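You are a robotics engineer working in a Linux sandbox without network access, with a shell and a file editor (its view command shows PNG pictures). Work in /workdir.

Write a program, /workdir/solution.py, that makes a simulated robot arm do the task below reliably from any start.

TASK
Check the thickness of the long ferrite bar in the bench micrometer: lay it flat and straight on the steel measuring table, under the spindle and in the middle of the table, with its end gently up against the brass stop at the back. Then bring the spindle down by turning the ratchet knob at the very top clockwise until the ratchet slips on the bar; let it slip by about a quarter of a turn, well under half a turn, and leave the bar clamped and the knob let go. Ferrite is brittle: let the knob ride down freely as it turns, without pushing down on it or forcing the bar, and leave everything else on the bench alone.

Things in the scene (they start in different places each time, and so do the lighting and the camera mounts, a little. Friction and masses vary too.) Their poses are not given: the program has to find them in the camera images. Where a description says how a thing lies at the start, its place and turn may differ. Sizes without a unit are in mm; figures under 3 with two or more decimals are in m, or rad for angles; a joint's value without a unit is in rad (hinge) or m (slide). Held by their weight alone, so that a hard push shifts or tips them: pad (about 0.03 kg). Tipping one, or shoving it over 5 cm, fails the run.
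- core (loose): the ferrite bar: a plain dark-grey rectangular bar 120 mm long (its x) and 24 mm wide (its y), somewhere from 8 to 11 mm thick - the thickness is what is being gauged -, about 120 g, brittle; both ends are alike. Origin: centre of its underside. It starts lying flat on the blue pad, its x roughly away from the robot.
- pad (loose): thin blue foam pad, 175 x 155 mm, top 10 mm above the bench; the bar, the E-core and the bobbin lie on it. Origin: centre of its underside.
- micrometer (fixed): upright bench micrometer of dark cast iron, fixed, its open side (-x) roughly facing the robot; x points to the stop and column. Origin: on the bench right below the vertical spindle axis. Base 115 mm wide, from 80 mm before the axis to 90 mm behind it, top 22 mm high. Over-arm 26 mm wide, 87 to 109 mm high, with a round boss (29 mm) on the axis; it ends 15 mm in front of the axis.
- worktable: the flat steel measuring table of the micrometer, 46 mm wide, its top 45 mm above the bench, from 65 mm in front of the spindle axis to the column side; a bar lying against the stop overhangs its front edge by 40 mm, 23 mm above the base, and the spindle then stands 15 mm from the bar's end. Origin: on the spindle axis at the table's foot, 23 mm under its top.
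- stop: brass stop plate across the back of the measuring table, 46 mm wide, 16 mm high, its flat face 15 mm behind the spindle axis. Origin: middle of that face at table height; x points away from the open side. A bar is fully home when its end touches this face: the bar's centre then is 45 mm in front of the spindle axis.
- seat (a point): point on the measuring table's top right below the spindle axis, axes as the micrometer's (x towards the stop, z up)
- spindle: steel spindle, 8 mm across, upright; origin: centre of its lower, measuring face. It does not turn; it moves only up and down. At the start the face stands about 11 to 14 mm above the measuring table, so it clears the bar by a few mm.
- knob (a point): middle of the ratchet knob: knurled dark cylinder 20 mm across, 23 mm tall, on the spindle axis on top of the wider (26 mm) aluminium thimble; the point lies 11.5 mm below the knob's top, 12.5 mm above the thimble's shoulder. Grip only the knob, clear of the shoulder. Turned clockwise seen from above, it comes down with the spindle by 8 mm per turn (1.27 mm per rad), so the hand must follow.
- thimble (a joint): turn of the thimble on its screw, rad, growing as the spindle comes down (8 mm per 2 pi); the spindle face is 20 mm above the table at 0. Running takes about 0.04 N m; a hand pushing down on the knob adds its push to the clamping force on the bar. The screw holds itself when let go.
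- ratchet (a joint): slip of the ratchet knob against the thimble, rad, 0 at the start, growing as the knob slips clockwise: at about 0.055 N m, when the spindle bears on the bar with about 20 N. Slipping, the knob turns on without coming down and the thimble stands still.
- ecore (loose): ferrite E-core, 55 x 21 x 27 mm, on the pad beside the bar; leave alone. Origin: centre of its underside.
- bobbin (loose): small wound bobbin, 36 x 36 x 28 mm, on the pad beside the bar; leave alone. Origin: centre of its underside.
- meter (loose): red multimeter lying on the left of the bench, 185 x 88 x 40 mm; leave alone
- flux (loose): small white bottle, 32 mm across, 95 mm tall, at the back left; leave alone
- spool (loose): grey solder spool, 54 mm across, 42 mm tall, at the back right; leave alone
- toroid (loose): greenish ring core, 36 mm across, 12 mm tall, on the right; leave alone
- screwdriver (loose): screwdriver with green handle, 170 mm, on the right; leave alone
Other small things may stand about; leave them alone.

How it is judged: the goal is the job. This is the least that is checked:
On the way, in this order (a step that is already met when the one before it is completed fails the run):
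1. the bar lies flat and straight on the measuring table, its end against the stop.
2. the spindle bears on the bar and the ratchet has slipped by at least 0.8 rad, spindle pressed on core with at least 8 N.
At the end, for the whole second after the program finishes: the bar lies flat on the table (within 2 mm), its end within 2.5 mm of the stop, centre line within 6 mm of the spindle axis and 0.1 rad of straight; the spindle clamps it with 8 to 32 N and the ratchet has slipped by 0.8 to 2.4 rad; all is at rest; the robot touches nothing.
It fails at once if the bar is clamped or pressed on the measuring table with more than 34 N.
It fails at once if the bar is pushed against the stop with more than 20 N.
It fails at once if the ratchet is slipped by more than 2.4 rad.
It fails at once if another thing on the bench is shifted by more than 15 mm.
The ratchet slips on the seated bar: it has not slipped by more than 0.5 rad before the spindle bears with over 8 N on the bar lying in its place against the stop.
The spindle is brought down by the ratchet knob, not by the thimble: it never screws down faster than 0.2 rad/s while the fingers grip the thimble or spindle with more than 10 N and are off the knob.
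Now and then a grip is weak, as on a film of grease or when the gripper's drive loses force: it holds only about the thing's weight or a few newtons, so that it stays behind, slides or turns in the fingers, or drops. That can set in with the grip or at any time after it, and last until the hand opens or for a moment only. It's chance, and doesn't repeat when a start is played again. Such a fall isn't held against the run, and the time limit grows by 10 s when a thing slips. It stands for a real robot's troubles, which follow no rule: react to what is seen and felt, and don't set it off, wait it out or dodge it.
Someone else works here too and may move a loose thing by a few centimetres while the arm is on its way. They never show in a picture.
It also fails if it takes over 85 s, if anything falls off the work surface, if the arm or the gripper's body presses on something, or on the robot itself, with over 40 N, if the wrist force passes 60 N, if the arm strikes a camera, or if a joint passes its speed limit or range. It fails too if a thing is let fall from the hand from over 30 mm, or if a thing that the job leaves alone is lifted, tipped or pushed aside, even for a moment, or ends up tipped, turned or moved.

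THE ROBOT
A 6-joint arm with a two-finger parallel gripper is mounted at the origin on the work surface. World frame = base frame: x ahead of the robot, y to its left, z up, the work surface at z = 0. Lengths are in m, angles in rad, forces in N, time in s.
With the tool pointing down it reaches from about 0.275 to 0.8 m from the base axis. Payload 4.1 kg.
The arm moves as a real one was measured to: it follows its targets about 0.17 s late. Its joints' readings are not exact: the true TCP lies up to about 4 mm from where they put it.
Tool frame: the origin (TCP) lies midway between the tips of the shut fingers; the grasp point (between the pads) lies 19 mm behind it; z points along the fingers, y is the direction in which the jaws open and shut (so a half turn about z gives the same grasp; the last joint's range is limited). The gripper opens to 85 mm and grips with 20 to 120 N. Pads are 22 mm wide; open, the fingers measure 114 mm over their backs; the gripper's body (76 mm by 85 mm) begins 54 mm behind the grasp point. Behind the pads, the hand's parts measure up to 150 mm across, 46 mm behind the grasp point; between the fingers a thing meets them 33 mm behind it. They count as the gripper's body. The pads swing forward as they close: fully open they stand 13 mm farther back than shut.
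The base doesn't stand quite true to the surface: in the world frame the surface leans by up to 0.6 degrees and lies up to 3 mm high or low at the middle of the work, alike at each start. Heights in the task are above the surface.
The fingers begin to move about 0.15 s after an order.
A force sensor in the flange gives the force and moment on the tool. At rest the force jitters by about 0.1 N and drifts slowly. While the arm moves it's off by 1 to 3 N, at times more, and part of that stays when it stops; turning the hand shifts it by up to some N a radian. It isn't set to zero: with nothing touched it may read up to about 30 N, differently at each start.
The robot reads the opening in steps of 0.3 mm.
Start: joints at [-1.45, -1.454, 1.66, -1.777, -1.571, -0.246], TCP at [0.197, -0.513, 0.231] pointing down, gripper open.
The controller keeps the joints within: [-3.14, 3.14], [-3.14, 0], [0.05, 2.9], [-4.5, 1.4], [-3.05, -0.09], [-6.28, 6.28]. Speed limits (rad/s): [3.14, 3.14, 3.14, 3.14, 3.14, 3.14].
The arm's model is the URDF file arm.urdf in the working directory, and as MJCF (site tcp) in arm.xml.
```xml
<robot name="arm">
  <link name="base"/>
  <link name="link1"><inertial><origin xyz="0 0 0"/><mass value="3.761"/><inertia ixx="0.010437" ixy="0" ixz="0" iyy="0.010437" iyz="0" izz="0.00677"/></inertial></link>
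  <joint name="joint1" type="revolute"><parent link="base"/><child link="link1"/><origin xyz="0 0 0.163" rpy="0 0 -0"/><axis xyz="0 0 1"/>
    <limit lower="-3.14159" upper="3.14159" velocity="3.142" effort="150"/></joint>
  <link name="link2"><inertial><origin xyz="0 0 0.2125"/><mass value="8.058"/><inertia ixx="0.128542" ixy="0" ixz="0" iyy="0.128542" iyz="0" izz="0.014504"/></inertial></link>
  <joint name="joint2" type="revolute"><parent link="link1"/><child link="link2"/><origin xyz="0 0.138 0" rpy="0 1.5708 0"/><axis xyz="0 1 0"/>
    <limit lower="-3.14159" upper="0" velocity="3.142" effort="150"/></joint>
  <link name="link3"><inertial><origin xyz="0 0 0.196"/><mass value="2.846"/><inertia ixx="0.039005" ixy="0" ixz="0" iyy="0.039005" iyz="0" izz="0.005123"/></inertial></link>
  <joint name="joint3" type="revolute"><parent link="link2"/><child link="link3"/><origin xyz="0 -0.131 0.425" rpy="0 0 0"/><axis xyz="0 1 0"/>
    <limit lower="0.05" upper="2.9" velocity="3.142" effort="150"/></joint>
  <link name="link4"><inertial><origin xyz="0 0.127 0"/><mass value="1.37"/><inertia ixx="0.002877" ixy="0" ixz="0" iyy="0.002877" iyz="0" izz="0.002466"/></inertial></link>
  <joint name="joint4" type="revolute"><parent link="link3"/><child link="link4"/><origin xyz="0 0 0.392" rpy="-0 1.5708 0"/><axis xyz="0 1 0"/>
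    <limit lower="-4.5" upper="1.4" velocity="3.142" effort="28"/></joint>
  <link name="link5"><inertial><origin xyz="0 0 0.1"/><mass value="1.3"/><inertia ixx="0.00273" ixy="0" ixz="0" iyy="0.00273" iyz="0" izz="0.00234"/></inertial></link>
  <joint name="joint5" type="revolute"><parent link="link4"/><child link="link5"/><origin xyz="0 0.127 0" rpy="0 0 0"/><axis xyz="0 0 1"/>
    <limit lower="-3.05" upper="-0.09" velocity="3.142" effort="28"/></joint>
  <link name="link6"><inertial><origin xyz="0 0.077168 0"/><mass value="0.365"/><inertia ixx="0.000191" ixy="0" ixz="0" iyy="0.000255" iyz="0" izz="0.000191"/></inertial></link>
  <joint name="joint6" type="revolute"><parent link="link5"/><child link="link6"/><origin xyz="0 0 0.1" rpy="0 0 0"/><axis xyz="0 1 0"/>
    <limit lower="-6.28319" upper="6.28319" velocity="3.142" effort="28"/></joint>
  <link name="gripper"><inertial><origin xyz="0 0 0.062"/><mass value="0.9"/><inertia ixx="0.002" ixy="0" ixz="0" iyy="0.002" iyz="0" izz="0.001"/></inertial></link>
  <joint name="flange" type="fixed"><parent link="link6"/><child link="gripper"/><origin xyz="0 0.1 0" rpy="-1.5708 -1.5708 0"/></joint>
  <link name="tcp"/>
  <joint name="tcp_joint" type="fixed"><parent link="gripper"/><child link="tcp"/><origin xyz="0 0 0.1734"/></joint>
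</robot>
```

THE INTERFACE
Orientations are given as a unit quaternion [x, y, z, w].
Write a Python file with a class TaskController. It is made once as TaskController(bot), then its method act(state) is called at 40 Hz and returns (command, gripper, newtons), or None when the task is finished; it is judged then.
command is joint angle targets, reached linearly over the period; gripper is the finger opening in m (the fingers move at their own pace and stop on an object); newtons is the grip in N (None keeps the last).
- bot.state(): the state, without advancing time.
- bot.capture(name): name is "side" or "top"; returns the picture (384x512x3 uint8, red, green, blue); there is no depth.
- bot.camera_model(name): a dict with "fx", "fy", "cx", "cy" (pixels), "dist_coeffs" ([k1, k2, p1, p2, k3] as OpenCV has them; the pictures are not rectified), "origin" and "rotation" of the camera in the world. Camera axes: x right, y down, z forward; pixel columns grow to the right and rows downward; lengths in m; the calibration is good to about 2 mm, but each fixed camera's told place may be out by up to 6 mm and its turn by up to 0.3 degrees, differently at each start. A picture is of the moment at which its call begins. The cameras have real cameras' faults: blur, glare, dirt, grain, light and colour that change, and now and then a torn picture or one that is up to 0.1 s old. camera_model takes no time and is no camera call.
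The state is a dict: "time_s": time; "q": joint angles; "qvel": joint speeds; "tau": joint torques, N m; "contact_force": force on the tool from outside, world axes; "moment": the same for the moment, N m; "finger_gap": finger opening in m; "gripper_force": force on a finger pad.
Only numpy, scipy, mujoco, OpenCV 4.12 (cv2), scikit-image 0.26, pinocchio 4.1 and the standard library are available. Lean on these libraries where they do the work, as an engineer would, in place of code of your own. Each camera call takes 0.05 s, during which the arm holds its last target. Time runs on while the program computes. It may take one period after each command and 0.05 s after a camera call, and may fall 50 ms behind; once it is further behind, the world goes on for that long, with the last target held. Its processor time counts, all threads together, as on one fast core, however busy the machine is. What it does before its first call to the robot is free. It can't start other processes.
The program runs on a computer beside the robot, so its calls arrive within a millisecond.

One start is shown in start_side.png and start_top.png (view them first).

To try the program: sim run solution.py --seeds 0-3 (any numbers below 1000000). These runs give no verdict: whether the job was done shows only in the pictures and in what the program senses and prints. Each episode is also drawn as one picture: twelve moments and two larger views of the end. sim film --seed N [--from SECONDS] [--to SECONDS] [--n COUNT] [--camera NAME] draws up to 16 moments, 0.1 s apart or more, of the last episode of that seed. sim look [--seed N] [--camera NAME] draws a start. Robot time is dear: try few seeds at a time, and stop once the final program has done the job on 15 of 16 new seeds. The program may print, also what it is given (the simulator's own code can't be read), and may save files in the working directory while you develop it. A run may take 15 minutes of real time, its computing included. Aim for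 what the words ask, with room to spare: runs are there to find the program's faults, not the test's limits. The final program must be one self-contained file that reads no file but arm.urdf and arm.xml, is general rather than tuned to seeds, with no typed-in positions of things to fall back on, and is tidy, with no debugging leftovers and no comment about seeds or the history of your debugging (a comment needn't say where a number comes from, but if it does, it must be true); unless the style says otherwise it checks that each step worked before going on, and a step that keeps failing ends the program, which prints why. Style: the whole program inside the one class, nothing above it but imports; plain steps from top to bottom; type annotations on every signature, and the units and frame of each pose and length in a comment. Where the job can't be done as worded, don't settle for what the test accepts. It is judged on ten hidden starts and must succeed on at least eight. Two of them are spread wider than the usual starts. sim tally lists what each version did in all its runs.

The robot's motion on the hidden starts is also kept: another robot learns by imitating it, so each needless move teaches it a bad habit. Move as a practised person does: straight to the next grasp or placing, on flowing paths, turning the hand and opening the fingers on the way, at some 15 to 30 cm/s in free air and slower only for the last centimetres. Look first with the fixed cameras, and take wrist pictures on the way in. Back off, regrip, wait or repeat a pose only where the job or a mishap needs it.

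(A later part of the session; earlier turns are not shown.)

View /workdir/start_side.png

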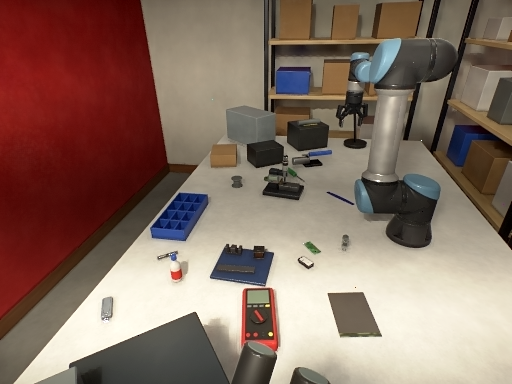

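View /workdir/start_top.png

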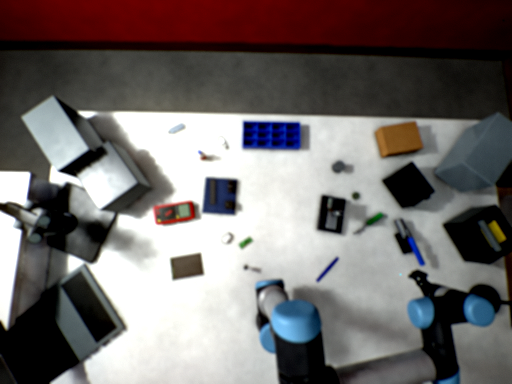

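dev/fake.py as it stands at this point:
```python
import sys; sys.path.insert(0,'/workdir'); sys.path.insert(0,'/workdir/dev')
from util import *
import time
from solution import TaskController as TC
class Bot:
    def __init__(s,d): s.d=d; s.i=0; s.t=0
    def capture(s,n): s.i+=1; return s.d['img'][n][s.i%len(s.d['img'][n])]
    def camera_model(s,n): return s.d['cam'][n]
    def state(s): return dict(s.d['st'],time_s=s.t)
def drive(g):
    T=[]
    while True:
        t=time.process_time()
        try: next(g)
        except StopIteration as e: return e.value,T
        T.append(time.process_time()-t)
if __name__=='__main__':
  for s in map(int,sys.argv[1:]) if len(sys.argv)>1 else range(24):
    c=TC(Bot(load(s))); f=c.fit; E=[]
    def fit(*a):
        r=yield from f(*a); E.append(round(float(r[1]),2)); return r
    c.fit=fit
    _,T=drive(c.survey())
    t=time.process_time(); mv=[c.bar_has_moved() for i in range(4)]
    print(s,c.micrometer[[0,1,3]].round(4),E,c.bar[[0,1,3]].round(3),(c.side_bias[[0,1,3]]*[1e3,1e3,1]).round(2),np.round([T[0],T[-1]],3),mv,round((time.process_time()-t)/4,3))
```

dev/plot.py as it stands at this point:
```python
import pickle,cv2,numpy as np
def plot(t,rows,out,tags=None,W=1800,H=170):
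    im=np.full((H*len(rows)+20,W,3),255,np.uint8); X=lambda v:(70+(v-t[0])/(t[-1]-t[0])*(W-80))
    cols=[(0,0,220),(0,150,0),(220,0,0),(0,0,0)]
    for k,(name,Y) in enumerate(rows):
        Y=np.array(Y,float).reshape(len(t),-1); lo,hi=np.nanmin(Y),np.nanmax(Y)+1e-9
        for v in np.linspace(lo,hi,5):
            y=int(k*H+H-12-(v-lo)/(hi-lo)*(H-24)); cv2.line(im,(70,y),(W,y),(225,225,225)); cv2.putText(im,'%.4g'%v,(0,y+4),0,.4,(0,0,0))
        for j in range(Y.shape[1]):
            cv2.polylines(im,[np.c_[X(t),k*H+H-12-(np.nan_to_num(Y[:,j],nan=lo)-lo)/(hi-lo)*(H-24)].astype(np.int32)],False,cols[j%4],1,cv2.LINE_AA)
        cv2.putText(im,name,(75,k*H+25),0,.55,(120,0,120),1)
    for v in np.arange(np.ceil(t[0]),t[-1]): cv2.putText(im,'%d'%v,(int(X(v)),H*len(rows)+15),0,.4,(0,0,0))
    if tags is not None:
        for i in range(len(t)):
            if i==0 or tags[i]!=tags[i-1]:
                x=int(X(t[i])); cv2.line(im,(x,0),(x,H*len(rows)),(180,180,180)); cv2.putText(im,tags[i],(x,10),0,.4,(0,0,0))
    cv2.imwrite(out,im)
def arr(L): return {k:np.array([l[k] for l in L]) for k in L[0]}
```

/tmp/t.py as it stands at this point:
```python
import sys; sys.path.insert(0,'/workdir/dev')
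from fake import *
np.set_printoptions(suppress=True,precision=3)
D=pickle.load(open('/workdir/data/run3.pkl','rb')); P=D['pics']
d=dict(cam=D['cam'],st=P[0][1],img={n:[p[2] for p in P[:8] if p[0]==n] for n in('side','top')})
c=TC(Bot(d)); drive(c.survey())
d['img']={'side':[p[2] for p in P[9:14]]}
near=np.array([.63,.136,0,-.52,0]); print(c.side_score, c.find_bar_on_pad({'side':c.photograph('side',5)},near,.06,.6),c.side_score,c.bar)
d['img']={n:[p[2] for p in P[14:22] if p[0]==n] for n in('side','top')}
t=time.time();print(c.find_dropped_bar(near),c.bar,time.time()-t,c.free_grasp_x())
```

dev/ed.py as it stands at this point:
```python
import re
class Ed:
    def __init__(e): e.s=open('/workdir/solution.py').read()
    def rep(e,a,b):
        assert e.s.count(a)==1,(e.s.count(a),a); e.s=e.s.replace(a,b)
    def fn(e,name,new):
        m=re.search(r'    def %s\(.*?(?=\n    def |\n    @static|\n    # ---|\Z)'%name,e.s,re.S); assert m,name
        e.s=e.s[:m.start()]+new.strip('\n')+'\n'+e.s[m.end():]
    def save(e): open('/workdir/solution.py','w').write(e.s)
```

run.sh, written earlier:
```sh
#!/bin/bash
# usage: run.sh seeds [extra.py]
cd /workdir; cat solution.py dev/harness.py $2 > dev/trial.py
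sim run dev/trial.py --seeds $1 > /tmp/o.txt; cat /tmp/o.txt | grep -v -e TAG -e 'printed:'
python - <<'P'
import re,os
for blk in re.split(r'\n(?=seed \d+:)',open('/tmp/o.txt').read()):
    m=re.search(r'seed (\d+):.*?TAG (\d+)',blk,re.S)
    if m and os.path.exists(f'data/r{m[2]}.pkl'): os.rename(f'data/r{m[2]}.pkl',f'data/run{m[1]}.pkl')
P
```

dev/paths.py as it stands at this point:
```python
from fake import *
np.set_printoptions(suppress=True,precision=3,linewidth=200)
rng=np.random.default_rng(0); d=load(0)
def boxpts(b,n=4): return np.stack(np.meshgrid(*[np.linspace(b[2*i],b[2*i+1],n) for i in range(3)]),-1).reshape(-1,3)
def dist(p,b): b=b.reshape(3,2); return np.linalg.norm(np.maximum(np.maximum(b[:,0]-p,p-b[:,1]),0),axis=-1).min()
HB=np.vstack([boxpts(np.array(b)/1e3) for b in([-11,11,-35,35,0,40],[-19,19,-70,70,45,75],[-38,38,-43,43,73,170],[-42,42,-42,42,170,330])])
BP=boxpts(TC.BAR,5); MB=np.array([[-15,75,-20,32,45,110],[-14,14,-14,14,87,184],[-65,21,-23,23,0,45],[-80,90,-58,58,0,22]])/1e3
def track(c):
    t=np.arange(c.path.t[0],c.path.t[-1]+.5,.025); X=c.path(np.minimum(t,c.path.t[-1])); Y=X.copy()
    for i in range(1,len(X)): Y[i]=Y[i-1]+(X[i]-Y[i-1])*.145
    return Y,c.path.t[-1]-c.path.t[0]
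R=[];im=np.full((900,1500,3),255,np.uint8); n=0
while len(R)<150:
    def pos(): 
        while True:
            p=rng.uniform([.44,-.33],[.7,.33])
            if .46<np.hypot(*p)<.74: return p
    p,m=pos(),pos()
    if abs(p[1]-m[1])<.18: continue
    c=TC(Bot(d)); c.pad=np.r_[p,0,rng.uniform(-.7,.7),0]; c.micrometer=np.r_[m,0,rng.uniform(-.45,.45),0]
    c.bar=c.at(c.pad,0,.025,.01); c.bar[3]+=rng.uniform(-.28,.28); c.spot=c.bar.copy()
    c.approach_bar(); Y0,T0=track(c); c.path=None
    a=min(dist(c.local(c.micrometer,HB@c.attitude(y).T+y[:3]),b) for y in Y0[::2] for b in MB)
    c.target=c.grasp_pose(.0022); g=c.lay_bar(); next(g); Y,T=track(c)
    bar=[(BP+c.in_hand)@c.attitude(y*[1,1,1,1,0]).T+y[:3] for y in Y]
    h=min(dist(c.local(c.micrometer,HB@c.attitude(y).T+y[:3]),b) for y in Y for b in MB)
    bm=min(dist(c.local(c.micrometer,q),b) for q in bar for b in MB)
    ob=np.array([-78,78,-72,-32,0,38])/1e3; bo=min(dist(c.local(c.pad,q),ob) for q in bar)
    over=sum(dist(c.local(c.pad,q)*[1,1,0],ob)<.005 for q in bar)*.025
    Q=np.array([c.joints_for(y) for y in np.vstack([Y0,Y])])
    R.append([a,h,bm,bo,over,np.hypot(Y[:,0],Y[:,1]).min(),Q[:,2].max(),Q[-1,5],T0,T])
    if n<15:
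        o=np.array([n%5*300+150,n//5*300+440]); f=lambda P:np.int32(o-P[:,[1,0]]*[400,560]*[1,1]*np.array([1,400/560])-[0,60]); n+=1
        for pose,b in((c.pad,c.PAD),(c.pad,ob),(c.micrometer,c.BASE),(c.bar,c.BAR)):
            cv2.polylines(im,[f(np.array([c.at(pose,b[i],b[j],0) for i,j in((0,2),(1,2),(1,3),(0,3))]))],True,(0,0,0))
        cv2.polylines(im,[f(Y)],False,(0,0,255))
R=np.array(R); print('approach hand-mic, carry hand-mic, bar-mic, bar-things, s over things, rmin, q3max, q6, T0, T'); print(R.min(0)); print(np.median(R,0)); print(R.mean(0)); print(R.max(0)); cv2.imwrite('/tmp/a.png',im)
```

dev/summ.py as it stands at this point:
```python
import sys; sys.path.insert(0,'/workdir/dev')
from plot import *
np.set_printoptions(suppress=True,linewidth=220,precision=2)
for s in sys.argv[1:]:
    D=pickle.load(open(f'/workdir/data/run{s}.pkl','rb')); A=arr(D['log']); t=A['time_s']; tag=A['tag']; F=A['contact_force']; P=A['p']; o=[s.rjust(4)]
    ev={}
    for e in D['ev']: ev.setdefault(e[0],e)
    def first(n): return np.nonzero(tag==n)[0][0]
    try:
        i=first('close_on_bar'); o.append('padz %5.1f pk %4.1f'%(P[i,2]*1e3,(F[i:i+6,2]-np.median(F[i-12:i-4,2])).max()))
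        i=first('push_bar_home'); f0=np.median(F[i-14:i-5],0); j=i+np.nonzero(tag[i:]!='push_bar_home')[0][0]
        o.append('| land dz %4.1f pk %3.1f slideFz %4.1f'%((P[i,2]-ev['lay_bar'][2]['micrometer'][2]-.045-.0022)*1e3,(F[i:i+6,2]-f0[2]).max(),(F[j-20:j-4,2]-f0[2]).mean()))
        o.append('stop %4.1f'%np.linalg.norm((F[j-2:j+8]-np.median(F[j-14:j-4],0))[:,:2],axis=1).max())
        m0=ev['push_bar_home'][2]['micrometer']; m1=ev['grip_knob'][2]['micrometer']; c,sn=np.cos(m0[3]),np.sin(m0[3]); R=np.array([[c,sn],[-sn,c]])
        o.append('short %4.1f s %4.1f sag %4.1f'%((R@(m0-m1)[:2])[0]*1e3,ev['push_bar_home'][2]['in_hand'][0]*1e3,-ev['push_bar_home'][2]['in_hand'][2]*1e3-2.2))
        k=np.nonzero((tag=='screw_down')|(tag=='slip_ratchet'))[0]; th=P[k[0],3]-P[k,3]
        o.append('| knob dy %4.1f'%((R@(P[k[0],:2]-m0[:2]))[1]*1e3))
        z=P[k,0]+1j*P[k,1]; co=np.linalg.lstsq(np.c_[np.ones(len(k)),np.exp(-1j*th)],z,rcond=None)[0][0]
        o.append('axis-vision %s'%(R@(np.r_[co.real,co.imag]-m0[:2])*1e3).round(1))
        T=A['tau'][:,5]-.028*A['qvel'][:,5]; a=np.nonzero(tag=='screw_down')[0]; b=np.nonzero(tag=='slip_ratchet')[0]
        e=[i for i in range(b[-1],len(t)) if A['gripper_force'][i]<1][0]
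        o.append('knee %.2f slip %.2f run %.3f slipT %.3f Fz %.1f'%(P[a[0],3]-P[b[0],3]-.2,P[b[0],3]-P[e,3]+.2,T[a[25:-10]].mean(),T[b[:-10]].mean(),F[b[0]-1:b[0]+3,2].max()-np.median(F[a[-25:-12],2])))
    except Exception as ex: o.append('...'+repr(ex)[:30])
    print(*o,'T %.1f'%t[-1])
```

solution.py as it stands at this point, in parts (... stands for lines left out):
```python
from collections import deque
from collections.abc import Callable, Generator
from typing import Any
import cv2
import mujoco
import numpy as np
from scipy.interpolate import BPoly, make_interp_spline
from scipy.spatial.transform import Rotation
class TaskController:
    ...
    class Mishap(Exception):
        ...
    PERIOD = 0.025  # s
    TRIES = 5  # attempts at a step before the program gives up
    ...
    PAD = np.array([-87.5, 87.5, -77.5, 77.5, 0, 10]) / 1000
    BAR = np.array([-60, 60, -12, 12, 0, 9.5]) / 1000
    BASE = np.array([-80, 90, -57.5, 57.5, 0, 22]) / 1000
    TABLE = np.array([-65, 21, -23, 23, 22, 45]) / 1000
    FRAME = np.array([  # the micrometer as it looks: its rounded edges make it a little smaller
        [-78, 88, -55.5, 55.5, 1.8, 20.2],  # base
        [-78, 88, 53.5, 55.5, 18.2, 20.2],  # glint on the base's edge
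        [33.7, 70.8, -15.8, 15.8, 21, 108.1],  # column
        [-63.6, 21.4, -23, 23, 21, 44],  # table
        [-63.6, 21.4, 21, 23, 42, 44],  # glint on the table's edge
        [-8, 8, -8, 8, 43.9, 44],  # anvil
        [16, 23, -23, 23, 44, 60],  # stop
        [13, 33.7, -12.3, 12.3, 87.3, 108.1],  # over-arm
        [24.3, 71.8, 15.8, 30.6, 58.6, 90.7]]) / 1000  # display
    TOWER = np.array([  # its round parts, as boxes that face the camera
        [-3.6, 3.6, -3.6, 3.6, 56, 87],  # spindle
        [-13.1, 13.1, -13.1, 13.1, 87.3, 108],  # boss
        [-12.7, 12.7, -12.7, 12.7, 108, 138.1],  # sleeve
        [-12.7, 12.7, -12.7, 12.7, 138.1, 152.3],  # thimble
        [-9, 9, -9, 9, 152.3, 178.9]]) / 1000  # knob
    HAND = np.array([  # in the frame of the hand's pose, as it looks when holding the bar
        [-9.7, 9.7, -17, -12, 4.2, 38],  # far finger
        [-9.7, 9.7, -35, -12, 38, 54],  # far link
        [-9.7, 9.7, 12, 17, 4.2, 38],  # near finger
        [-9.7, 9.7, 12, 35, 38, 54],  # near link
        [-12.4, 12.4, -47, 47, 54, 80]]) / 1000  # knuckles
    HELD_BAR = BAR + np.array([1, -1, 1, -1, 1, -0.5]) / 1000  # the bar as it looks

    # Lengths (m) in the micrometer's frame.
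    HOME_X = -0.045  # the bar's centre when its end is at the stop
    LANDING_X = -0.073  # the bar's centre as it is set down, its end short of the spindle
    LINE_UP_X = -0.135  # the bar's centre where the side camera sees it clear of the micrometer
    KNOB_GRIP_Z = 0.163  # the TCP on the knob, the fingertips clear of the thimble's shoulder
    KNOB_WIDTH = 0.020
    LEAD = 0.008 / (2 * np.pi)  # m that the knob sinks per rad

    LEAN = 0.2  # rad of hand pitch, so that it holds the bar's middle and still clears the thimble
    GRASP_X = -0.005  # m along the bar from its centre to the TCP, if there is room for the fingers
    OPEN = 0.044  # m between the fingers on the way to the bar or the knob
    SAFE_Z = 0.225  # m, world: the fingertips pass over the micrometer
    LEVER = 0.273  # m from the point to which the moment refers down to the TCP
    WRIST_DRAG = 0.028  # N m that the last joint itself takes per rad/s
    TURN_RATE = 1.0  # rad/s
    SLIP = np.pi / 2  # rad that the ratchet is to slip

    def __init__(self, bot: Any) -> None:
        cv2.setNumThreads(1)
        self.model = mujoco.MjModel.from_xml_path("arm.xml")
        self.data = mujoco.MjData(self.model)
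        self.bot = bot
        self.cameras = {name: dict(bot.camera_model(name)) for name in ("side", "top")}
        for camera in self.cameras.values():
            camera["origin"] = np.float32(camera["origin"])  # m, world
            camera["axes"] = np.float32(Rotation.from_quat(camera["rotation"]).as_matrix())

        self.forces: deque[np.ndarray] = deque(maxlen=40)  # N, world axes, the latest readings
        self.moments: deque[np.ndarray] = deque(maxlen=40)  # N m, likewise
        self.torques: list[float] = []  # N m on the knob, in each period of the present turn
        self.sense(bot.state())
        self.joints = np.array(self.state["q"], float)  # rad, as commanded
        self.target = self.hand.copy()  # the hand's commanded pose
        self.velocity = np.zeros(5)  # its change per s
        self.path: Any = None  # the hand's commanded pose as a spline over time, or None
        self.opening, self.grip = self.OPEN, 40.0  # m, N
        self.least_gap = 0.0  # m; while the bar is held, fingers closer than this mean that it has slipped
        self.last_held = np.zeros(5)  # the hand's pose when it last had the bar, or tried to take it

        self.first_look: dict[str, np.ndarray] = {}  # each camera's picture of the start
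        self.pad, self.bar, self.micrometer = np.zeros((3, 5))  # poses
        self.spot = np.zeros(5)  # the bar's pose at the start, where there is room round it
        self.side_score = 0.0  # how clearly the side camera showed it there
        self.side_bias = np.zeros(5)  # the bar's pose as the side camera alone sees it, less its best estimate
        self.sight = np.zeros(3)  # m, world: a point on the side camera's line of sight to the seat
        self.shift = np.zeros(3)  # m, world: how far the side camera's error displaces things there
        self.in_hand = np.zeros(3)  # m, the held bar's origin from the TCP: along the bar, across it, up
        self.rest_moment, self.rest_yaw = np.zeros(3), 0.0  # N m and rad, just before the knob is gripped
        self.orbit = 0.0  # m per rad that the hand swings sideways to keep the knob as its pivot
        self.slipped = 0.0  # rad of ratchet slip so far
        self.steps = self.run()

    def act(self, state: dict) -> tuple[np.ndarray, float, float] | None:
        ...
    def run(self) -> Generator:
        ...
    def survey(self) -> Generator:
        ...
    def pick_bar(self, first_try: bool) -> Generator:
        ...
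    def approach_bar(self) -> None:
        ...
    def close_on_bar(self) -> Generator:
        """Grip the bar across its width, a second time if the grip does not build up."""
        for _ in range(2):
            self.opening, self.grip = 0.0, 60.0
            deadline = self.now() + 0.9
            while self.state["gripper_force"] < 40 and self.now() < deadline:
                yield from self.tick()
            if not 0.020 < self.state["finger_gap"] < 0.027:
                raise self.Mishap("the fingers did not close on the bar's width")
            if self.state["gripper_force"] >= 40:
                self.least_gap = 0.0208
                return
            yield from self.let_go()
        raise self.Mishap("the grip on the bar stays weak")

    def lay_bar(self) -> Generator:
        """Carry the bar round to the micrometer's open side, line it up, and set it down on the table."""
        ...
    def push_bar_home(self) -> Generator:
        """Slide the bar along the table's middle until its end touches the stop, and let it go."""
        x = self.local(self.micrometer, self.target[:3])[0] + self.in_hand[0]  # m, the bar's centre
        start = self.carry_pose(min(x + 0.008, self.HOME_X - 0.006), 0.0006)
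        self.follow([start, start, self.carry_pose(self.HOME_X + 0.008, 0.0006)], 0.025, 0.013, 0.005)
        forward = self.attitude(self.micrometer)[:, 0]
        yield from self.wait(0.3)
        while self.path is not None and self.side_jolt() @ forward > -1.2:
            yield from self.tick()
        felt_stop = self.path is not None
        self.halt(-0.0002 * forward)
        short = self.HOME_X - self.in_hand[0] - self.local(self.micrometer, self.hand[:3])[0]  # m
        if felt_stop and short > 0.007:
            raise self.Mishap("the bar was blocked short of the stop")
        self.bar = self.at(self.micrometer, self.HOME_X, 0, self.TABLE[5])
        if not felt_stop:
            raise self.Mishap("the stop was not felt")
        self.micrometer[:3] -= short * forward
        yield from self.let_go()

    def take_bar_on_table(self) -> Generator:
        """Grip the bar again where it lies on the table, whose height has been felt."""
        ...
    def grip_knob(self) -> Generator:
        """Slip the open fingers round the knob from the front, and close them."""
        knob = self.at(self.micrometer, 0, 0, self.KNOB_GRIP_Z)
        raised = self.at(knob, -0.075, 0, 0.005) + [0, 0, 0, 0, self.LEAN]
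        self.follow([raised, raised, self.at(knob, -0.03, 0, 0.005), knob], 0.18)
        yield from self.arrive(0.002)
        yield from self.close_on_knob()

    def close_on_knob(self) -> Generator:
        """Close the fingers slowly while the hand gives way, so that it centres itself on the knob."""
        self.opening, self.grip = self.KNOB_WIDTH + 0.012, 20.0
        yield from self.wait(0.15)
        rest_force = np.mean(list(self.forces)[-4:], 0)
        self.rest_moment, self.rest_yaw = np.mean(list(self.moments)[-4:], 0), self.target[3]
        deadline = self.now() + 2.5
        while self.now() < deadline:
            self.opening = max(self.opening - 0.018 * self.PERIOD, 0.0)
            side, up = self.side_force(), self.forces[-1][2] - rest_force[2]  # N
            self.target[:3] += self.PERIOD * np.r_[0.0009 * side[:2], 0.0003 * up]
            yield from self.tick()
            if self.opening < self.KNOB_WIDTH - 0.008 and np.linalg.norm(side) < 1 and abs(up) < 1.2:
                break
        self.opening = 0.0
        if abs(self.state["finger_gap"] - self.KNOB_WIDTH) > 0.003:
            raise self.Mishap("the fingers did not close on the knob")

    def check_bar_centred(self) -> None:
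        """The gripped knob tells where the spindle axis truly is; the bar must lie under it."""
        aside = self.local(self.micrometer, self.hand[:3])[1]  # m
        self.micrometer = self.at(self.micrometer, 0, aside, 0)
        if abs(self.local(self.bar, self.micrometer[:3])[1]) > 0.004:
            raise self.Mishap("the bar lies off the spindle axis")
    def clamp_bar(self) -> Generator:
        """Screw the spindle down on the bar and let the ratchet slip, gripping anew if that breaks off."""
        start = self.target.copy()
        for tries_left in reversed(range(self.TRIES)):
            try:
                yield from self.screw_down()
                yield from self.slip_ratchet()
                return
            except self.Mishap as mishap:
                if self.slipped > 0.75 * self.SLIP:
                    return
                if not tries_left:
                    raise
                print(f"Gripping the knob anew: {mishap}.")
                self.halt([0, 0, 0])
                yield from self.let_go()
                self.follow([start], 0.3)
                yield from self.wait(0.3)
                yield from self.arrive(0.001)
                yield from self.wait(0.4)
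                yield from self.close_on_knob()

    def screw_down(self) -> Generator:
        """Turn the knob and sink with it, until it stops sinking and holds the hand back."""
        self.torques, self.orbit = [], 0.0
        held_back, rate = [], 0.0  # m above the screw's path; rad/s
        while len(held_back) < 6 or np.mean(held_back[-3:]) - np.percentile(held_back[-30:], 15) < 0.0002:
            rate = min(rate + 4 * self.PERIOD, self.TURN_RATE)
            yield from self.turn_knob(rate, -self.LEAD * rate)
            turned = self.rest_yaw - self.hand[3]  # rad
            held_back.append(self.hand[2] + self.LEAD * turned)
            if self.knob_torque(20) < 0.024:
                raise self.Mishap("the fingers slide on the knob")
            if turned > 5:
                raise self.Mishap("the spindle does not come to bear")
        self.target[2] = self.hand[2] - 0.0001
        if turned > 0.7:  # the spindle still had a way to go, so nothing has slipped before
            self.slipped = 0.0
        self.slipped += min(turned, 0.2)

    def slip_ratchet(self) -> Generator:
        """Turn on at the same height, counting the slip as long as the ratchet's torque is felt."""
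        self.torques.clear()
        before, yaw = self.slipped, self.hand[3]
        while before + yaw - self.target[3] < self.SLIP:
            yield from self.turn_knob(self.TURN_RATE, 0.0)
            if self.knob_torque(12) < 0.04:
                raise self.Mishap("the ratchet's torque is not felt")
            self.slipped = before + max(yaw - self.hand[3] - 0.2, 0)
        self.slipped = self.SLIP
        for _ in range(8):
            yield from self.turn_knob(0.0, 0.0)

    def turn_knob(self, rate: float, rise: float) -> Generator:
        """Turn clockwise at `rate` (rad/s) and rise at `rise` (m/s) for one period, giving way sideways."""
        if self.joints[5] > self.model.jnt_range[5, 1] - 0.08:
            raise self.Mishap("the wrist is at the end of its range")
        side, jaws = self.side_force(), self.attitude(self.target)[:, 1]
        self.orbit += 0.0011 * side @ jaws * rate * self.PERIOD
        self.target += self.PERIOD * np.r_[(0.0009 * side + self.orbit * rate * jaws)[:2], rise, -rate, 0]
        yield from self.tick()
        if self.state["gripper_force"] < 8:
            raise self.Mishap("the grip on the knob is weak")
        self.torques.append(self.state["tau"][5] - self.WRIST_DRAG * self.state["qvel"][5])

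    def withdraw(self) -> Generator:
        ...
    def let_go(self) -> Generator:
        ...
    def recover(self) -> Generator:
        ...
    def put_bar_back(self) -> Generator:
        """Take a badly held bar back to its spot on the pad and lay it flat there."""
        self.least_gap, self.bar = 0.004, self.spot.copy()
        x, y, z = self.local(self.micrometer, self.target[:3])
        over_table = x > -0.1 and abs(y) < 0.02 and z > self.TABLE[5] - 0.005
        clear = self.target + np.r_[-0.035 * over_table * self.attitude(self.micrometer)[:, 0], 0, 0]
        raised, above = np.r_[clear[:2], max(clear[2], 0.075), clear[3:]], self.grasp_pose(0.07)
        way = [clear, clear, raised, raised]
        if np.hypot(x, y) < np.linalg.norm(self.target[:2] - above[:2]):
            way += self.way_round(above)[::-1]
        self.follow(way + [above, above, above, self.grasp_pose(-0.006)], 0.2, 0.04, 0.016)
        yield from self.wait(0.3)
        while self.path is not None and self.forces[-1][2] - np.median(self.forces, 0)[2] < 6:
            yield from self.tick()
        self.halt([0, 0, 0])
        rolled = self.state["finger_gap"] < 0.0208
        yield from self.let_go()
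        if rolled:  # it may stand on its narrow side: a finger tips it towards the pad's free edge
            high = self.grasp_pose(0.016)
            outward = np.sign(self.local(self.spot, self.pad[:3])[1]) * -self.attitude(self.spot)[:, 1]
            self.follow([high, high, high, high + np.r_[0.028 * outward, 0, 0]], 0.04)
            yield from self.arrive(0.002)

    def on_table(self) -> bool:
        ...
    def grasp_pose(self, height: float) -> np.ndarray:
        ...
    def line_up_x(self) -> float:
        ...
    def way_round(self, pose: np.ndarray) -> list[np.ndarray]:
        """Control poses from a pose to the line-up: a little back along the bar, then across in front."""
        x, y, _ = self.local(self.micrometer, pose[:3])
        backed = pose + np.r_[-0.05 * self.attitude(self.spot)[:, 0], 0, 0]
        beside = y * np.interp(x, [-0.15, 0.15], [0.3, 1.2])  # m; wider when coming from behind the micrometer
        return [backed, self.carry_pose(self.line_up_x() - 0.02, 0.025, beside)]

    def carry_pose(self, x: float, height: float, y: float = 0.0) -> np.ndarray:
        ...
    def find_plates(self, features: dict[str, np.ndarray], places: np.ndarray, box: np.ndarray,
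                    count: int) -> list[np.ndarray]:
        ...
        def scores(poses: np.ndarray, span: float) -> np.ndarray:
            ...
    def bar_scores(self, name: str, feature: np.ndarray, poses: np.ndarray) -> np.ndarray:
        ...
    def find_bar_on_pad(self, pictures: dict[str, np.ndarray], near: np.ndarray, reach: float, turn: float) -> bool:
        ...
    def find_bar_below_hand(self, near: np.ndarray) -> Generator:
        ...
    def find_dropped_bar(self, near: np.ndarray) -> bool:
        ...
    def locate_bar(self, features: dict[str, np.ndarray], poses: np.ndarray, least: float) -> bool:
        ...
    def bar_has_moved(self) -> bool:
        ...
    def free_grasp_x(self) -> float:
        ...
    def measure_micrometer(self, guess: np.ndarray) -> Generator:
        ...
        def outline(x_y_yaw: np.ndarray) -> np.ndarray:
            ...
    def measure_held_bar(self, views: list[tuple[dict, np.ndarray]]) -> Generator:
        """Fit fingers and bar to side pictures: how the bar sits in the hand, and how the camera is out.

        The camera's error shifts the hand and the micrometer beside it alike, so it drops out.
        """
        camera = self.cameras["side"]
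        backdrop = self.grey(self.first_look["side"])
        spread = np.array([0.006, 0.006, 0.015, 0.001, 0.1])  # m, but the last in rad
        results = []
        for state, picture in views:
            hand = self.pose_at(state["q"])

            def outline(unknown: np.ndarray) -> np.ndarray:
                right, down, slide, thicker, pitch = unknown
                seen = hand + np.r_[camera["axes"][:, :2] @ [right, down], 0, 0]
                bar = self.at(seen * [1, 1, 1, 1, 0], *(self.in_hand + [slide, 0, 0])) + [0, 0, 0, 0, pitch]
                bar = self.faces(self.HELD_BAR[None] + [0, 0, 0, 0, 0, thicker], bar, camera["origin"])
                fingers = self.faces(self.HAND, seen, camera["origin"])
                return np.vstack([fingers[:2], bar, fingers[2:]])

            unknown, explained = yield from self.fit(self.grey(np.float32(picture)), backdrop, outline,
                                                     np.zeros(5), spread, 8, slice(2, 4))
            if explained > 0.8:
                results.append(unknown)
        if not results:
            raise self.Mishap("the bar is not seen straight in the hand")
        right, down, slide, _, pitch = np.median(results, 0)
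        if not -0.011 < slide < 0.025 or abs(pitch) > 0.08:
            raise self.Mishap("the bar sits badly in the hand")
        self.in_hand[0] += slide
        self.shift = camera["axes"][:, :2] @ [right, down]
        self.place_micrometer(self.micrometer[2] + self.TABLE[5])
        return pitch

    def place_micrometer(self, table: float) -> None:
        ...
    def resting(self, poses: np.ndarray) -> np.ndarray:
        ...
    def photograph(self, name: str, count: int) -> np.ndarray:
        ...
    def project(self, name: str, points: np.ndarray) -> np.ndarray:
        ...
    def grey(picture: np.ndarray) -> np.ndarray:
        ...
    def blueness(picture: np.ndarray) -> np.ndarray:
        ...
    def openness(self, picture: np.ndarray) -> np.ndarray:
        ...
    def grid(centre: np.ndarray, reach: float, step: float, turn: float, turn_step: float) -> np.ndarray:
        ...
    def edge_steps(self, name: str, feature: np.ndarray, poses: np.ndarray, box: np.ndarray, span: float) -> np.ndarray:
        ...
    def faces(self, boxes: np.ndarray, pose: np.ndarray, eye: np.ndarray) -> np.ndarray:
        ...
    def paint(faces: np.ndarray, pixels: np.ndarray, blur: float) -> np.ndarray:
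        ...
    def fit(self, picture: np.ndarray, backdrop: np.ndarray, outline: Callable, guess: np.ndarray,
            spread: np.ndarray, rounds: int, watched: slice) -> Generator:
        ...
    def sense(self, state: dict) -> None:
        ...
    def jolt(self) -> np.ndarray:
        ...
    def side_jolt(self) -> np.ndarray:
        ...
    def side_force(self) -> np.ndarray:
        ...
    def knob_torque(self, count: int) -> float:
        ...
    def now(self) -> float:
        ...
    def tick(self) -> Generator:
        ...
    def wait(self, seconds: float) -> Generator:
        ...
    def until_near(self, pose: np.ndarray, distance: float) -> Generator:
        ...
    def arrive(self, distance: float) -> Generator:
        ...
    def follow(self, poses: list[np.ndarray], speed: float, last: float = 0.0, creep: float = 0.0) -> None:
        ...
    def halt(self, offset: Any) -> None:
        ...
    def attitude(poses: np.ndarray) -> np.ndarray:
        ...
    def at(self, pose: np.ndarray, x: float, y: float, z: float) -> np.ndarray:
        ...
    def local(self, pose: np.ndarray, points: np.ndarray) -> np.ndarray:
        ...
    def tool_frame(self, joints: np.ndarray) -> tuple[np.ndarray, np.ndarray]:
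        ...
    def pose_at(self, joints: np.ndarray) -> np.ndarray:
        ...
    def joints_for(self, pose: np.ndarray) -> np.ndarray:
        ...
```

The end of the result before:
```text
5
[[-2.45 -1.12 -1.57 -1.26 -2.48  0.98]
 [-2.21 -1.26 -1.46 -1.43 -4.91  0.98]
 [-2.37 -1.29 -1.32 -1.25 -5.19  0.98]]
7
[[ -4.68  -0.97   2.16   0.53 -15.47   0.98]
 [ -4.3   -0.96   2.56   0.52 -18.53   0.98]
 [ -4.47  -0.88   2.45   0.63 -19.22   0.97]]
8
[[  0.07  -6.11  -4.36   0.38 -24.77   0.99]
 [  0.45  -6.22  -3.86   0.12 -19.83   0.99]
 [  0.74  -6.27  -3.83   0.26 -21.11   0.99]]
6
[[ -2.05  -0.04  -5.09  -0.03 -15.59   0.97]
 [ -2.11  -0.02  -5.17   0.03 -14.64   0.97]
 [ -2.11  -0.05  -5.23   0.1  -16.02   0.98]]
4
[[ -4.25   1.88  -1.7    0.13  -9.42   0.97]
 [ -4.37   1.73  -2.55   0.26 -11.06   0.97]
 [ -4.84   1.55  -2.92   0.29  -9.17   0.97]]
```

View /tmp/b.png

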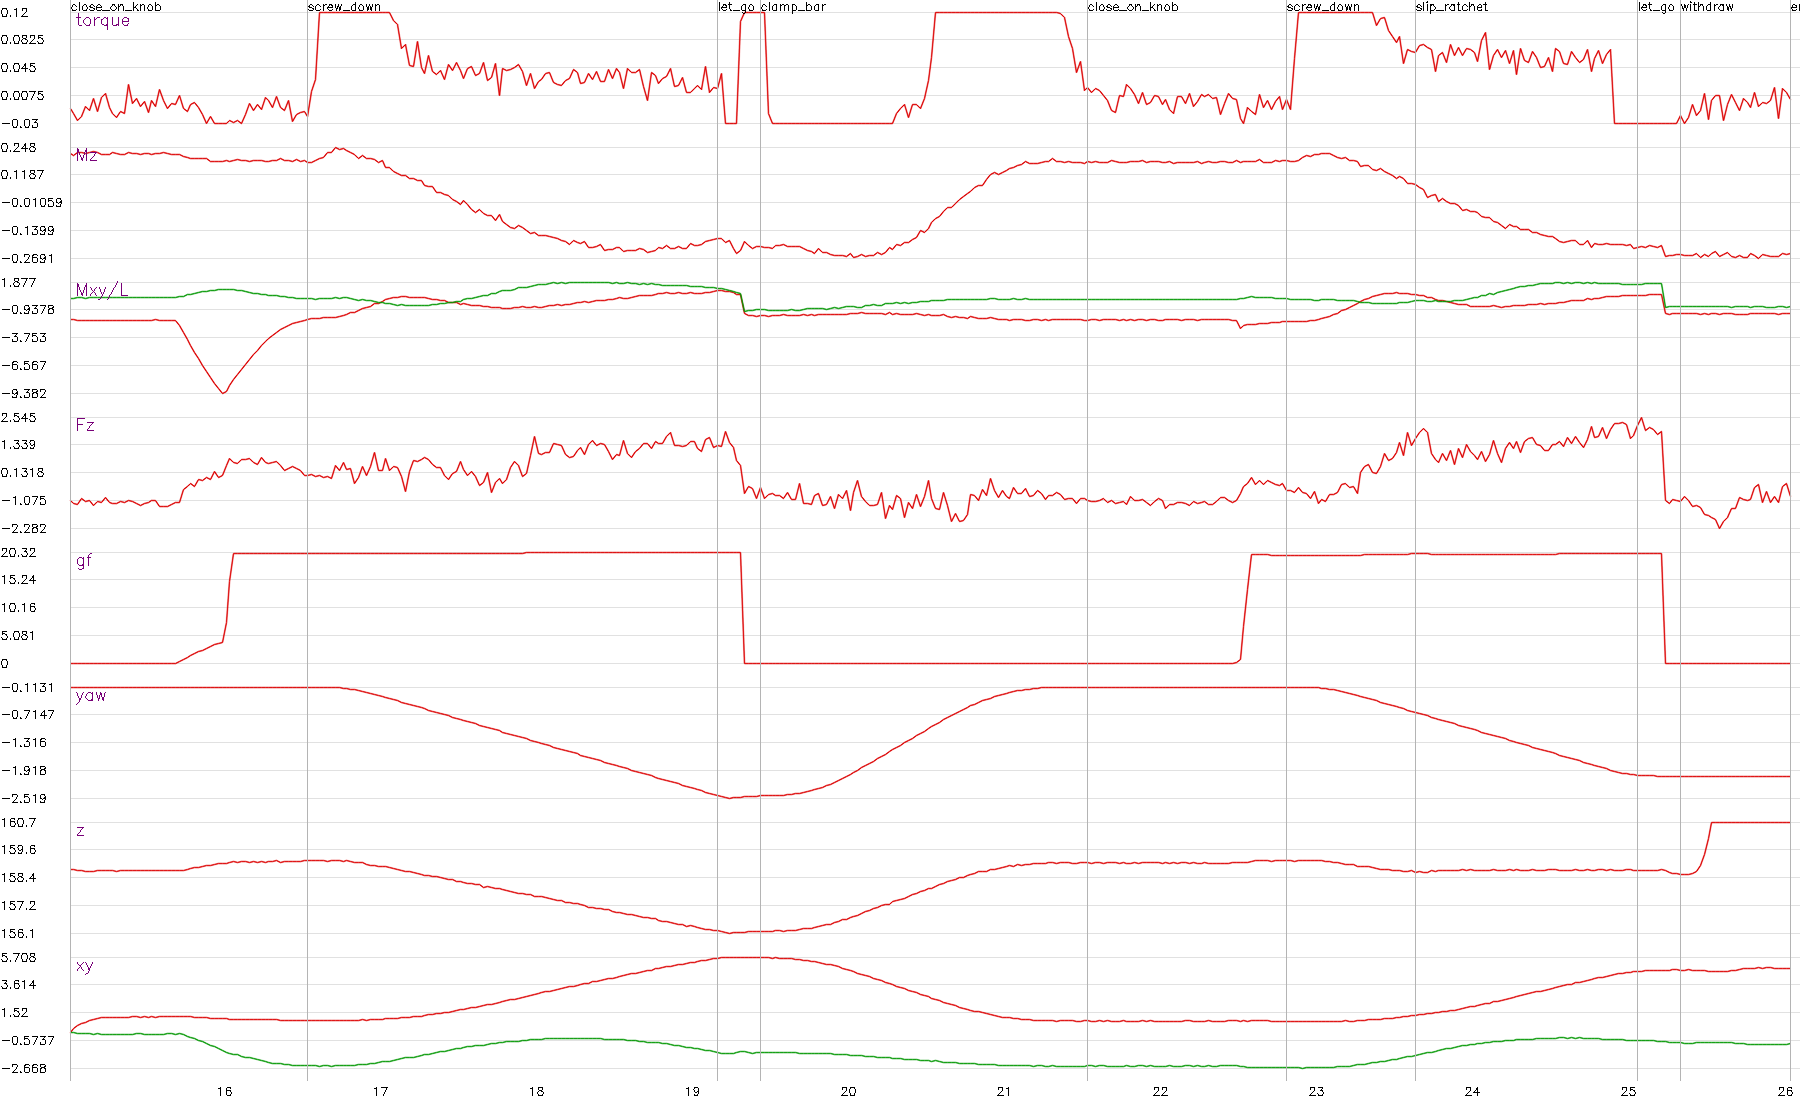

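```bash
cd /workdir; cat > /tmp/t.py <<'E'
import sys; sys.path.insert(0,'/workdir/dev')
from fake import *
from plot import *
import mujoco
c=TC(Bot(load(0))); I=[]
for s in (5,8):
    A=arr(pickle.load(open(f'/workdir/data/run{s}.pkl','rb'))['log']); t=A['time_s']; k=np.nonzero(t>t[A['tag']=='close_on_knob'][0])[0]
    W=[];J=np.zeros((6,6))
    for i in k:
        c.data.qpos[:]=A['q'][i]; c.data.qvel[:]=0; mujoco.mj_forward(c.model,c.data); mujoco.mj_jacSite(c.model,c.data,J[:3],J[3:],0)
        r=c.data.qfrc_bias-A['tau'][i]; W.append(np.r_[np.linalg.lstsq(J[:3,:5].T,r[:5],rcond=None)[0],np.linalg.lstsq(J[:2,3:5].T,r[3:5],rcond=None)[0]])
    W=np.array(W); M=A['moment'][k]-A['moment'][k[8]]
    plot(t[k],[('F tau',W[:,:3].clip(-8,8)),('F tau45',W[:,3:].clip(-8,8)),('F moment',np.c_[-M[:,1],M[:,0]]/.273)],'/tmp/x.png',A['tag'][k],H=180); I.append(cv2.imread('/tmp/x.png'))
cv2.imwrite('/tmp/a.png',np.vstack(I))
E
python /tmp/t.py
```

View /tmp/a.png

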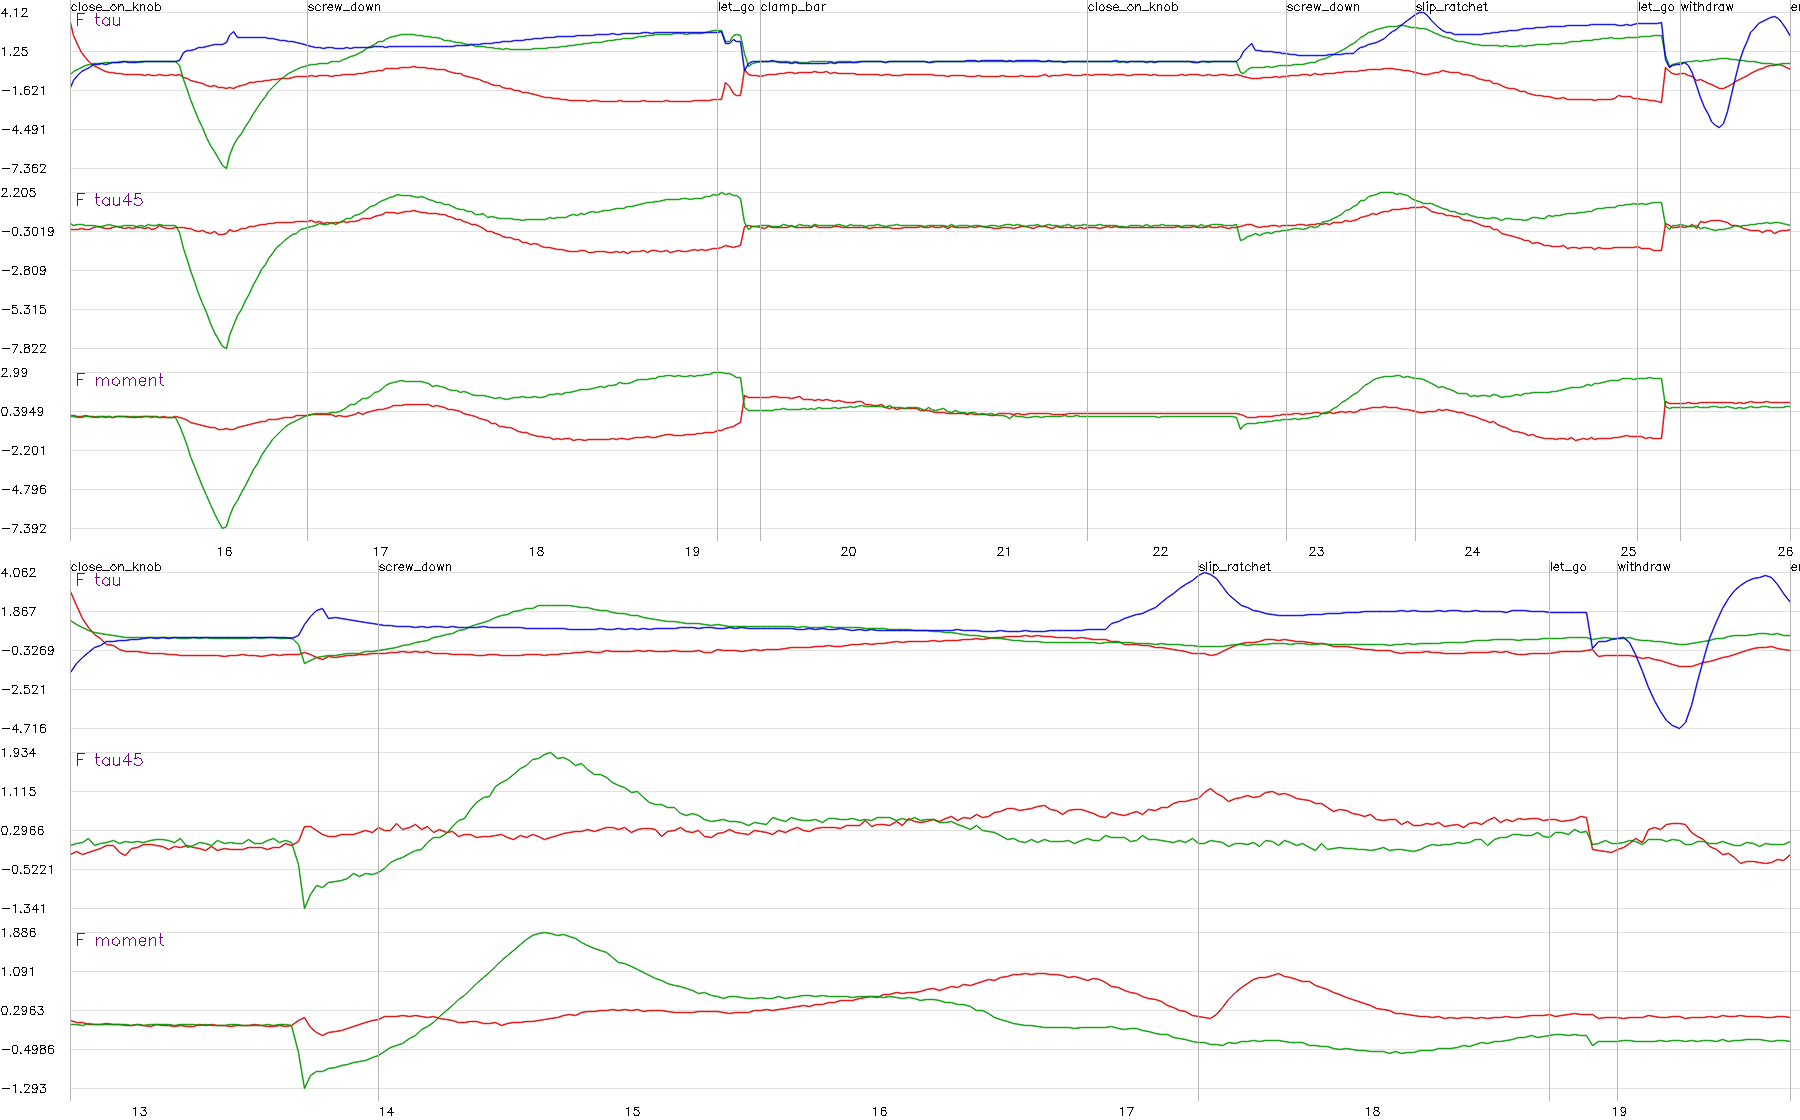

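```bash
cd /workdir; python - <<'E'
import sys; sys.path.insert(0,'dev')
from ed import *
e=Ed()
for a,b in (("[-9.7, 9.7, -17,","[-7.7, 11.7, -17,"),("[-9.7, 9.7, -35,","[-7.7, 11.7, -35,"),("[-9.7, 9.7, 12, 17","[-7.7, 11.7, 12, 17"),("[-9.7, 9.7, 12, 35","[-7.7, 11.7, 12, 35"),("[-12.4, 12.4, -47","[-10.4, 14.4, -47")): e.rep(a,b)
e.rep("GRASP_X = -0.005","GRASP_X = -0.007")
e.rep("        self.micrometer[:3] -= short * forward\n","")
e.rep("if not -0.011 < slide < 0.025 or abs(pitch) > 0.08:","if not -0.003 < self.in_hand[0] + slide < 0.035 or not -0.07 < pitch < 0.02:")
e.rep("        self.rest_moment, self.rest_yaw = np.zeros(3), 0.0  # N m and rad, just before the knob is gripped\n","        self.tare = np.zeros(3)  # N, world axes: what the joint torques tell with nothing touched\n")
e.fn('side_force','''
    def steady_force(self) -> np.ndarray:
        """Force on the fingertips (N, world axes) from the joint torques.

        It holds only while the arm moves slowly, but unlike the wrist sensor it keeps its zero as the hand turns.
        """
        jacobian = self.jacobian(self.state["q"])[:3, :5]
        mujoco.mj_forward(self.model, self.data)
        load = self.data.qfrc_bias[:5] - self.state["tau"][:5]  # N m beyond what gravity takes
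        return np.linalg.lstsq(jacobian.T, load, rcond=None)[0] - self.tare
''')
e.fn('joints_for','''
    def jacobian(self, joints: np.ndarray) -> np.ndarray:
        """The TCP's velocity and spin (world axes) per joint speed."""
        self.tool_frame(joints)
        mujoco.mj_comPos(self.model, self.data)
        jacobian = np.zeros((6, 6))
        mujoco.mj_jacSite(self.model, self.data, jacobian[:3], jacobian[3:], self.model.site("tcp").id)
        return jacobian

    def joints_for(self, pose: np.ndarray) -> np.ndarray:
        """Joint angles for a pose of the hand, by damped Newton steps from the last command."""
        wanted = self.attitude(pose)
        for _ in range(3):
            position, axes = self.tool_frame(self.joints)
            error = np.r_[pose[:3] - position, Rotation.from_matrix(wanted @ axes.T).as_rotvec()]
            jacobian = self.jacobian(self.joints)
            self.joints = self.joints + np.linalg.solve(jacobian.T @ jacobian + 1e-5 * np.eye(6), jacobian.T @ error)
        return self.joints.copy()
''')
e.fn('close_on_knob','''
    def close_on_knob(self) -> Generator:
        """Close the fingers slowly while the hand gives way, so that it centres itself on the knob."""
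        self.opening, self.grip = self.KNOB_WIDTH + 0.012, 20.0
        yield from self.wait(0.25)
        self.tare = self.tare + np.clip(self.steady_force(), -1, 1)
        self.opening -= 0.003
        deadline = self.now() + 2.5
        while self.now() < deadline:
            self.opening = max(self.opening - 0.018 * self.PERIOD, 0.0)
            force = self.steady_force()
            self.target[:3] += self.PERIOD * self.GIVE * force
            yield from self.tick()
            if self.opening < self.KNOB_WIDTH - 0.007 and np.linalg.norm(force) < 1.2:
                break
        self.opening = 0.0
        if abs(self.state["finger_gap"] - self.KNOB_WIDTH) > 0.003:
            raise self.Mishap("the fingers did not close on the knob")
''')
e.rep("    TURN_RATE =","    GIVE = np.array([0.0009, 0.0009, 0.0003])  # m/s per N that the hand yields on the knob, world axes\n    TURN_RATE =")
e.fn('screw_down','''
    def screw_down(self) -> Generator:
        """Turn the knob and sink with it, until it stops sinking and holds the hand back."""
        self.torques, self.orbit = [], 0.0
        yaw, rate, lifts = self.hand[3], 0.0, []  # rad, rad/s, N
        while not lifts or lifts[-1] - min(lifts[-24:]) < 1.8:
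            rate = min(rate + 4 * self.PERIOD, self.TURN_RATE)
            lifts.append((yield from self.turn_knob(rate, sinking=True)))
            if self.knob_torque(20) < 0.022:
                raise self.Mishap("the fingers slide on the knob")
            if yaw - self.hand[3] > 5:
                raise self.Mishap("the spindle does not come to bear")
        if yaw - self.hand[3] > 0.7:  # the spindle still had a way to go, so nothing has slipped before
            self.slipped = 0.0
        self.slipped += 0.2  # rad; the ratchet has been slipping while the force built up
''')
e.fn('slip_ratchet','''
    def slip_ratchet(self) -> Generator:
        """Turn on without sinking, counting the slip as long as the ratchet's torque is felt."""
        self.torques = []
        before, yaw = self.slipped, self.hand[3]  # rad
        while before + yaw - self.target[3] < self.SLIP:
            yield from self.turn_knob(self.TURN_RATE, sinking=False)
            if self.knob_torque(12) < 0.042:
                raise self.Mishap("the ratchet's torque is not felt")
            self.slipped = before + max(yaw - self.hand[3] - 0.15, 0)
        yield from self.wait(0.15)
''')
e.fn('turn_knob','''
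    def turn_knob(self, rate: float, sinking: bool) -> Generator:
        """Turn clockwise at `rate` (rad/s) for one period, yielding to the knob; returns its upward push (N)."""
        if self.joints[5] > self.model.jnt_range[5, 1] - 0.08:
            raise self.Mishap("the wrist is at the end of its range")
        force, jaws = self.steady_force(), self.attitude(self.target)[:, 1]
        self.orbit += 0.0011 * force @ jaws * rate * self.PERIOD
        velocity = self.GIVE * force + self.orbit * rate * jaws  # m/s, world axes
        if sinking:
            velocity[2] = 0.2 * velocity[2] - self.LEAD * rate
        self.target += self.PERIOD * np.r_[velocity, -rate, 0]
        yield from self.tick()
        if self.state["gripper_force"] < 8:
            raise self.Mishap("the grip on the knob is weak")
        self.torques.append(self.state["tau"][5] - self.WRIST_DRAG * self.state["qvel"][5])
        return force[2]
''')
e.rep('''                self.halt([0, 0, 0])
                yield from self.let_go()
                self.follow([start], 0.3)
                yield from self.wait(0.3)
                yield from self.arrive(0.001)
                yield from self.wait(0.4)
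''','''                yield from self.let_go()
                self.follow([start], 0.3)
                yield from self.arrive(0.001)
                yield from self.wait(0.3)
''')
e.rep('''        return [backed, self.carry_pose(self.line_up_x() - 0.02, 0.025, beside)]
''','''        in_front = self.carry_pose(self.line_up_x() - 0.02, 0.025, beside)
        in_front[0] = max(in_front[0], 0.31)  # m; keeps the arm from folding up
        return [backed, in_front]
''')
e.save()
E
sed -i "s/m1=ev\['grip_knob'\]\[2\]\['micrometer'\]/m1=P[j].copy(); m1[:2]+=(.045+ev['push_bar_home'][2]['in_hand'][0])*np.r_[np.cos(m0[3]),np.sin(m0[3])]/" dev/summ.py
OMP_NUM_THREADS=1 python dev/paths.py; dev/run.sh 9-12; python dev/summ.py 9 10 11 12
```

```text
approach hand-mic, carry hand-mic, bar-mic, bar-things, s over things, rmin, q3max, q6, T0, T
[ 0.025  0.029  0.02   0.019  0.     0.326  2.059 -1.386  3.499  1.212]
[ 0.158  0.069  0.022  0.032  0.     0.441  2.377 -0.272  4.49   2.25 ]
[ 0.171  0.064  0.022  0.032  0.148  0.437  2.373 -0.248  4.541  2.293]
[0.461 0.07  0.023 0.045 0.6   0.559 2.628 1.112 5.695 3.535]
seed 9: ran (29.87 s, 0.23 s of it while the program computed)
  peaks (forces smoothed over 0.04 s; joint_speed as a share of its limit): {'wrist_N': 22.29, 'joint_speed': 0.32}
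    Trying again: the bar lies off the spindle axis.
seed 10: ran (20.58 s, 0.21 s of it while the program computed)
  peaks (forces smoothed over 0.04 s; joint_speed as a share of its limit): {'wrist_N': 5.92, 'joint_speed': 0.32}
seed 11: ran (21.15 s, 0.23 s of it while the program computed)
  peaks (forces smoothed over 0.04 s; joint_speed as a share of its limit): {'wrist_N': 6.82, 'joint_speed': 0.33}
seed 12: ran (23.95 s, 0.23 s of it while the program computed)
  peaks (forces smoothed over 0.04 s; joint_speed as a share of its limit): {'wrist_N': 9.25, 'joint_speed': 0.32}
seed 9 drawn, picture: /workdir/pics/film_47_9.png
seed 10 drawn, picture: /workdir/pics/film_47_10.png
seed 11 drawn, picture: /workdir/pics/film_47_11.png
seed 12 drawn, picture: /workdir/pics/film_47_12.png
4 run
   9 padz   6.2 pk  6.7 | land dz -0.8 pk 4.5 slideFz -0.3 stop  3.2 short -0.9 s  8.0 sag  0.0 | knob dy -11.8 axis-vision [ -0.9 -11.8] knee 2.93 slip 1.58 run 0.038 slipT 0.062 Fz 2.2 T 28.6
  10 padz   5.8 pk  8.3 | land dz  2.5 pk 4.2 slideFz -0.3 stop  3.4 short  0.6 s  8.8 sag  0.0 | knob dy -0.1 axis-vision [-0.7 -0.1] knee 2.65 slip 1.58 run 0.038 slipT 0.060 Fz 2.2 T 19.3
  11 padz   7.1 pk  9.4 | land dz  0.1 pk 4.0 slideFz  0.1 stop  3.1 short  0.7 s  8.7 sag  0.8 | knob dy -0.0 axis-vision [-0.7  0. ] knee 3.63 slip 1.58 run 0.039 slipT 0.059 Fz 2.6 T 19.9
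  12 padz   7.4 pk  6.9 | land dz -1.5 pk 5.4 slideFz -0.4 stop  3.2 short -0.2 s  6.9 sag  0.2 | knob dy -3.3 axis-vision [-1.7 -3.3] knee 3.38 slip 1.58 run 0.039 slipT 0.065 Fz 3.2 T 22.6
```

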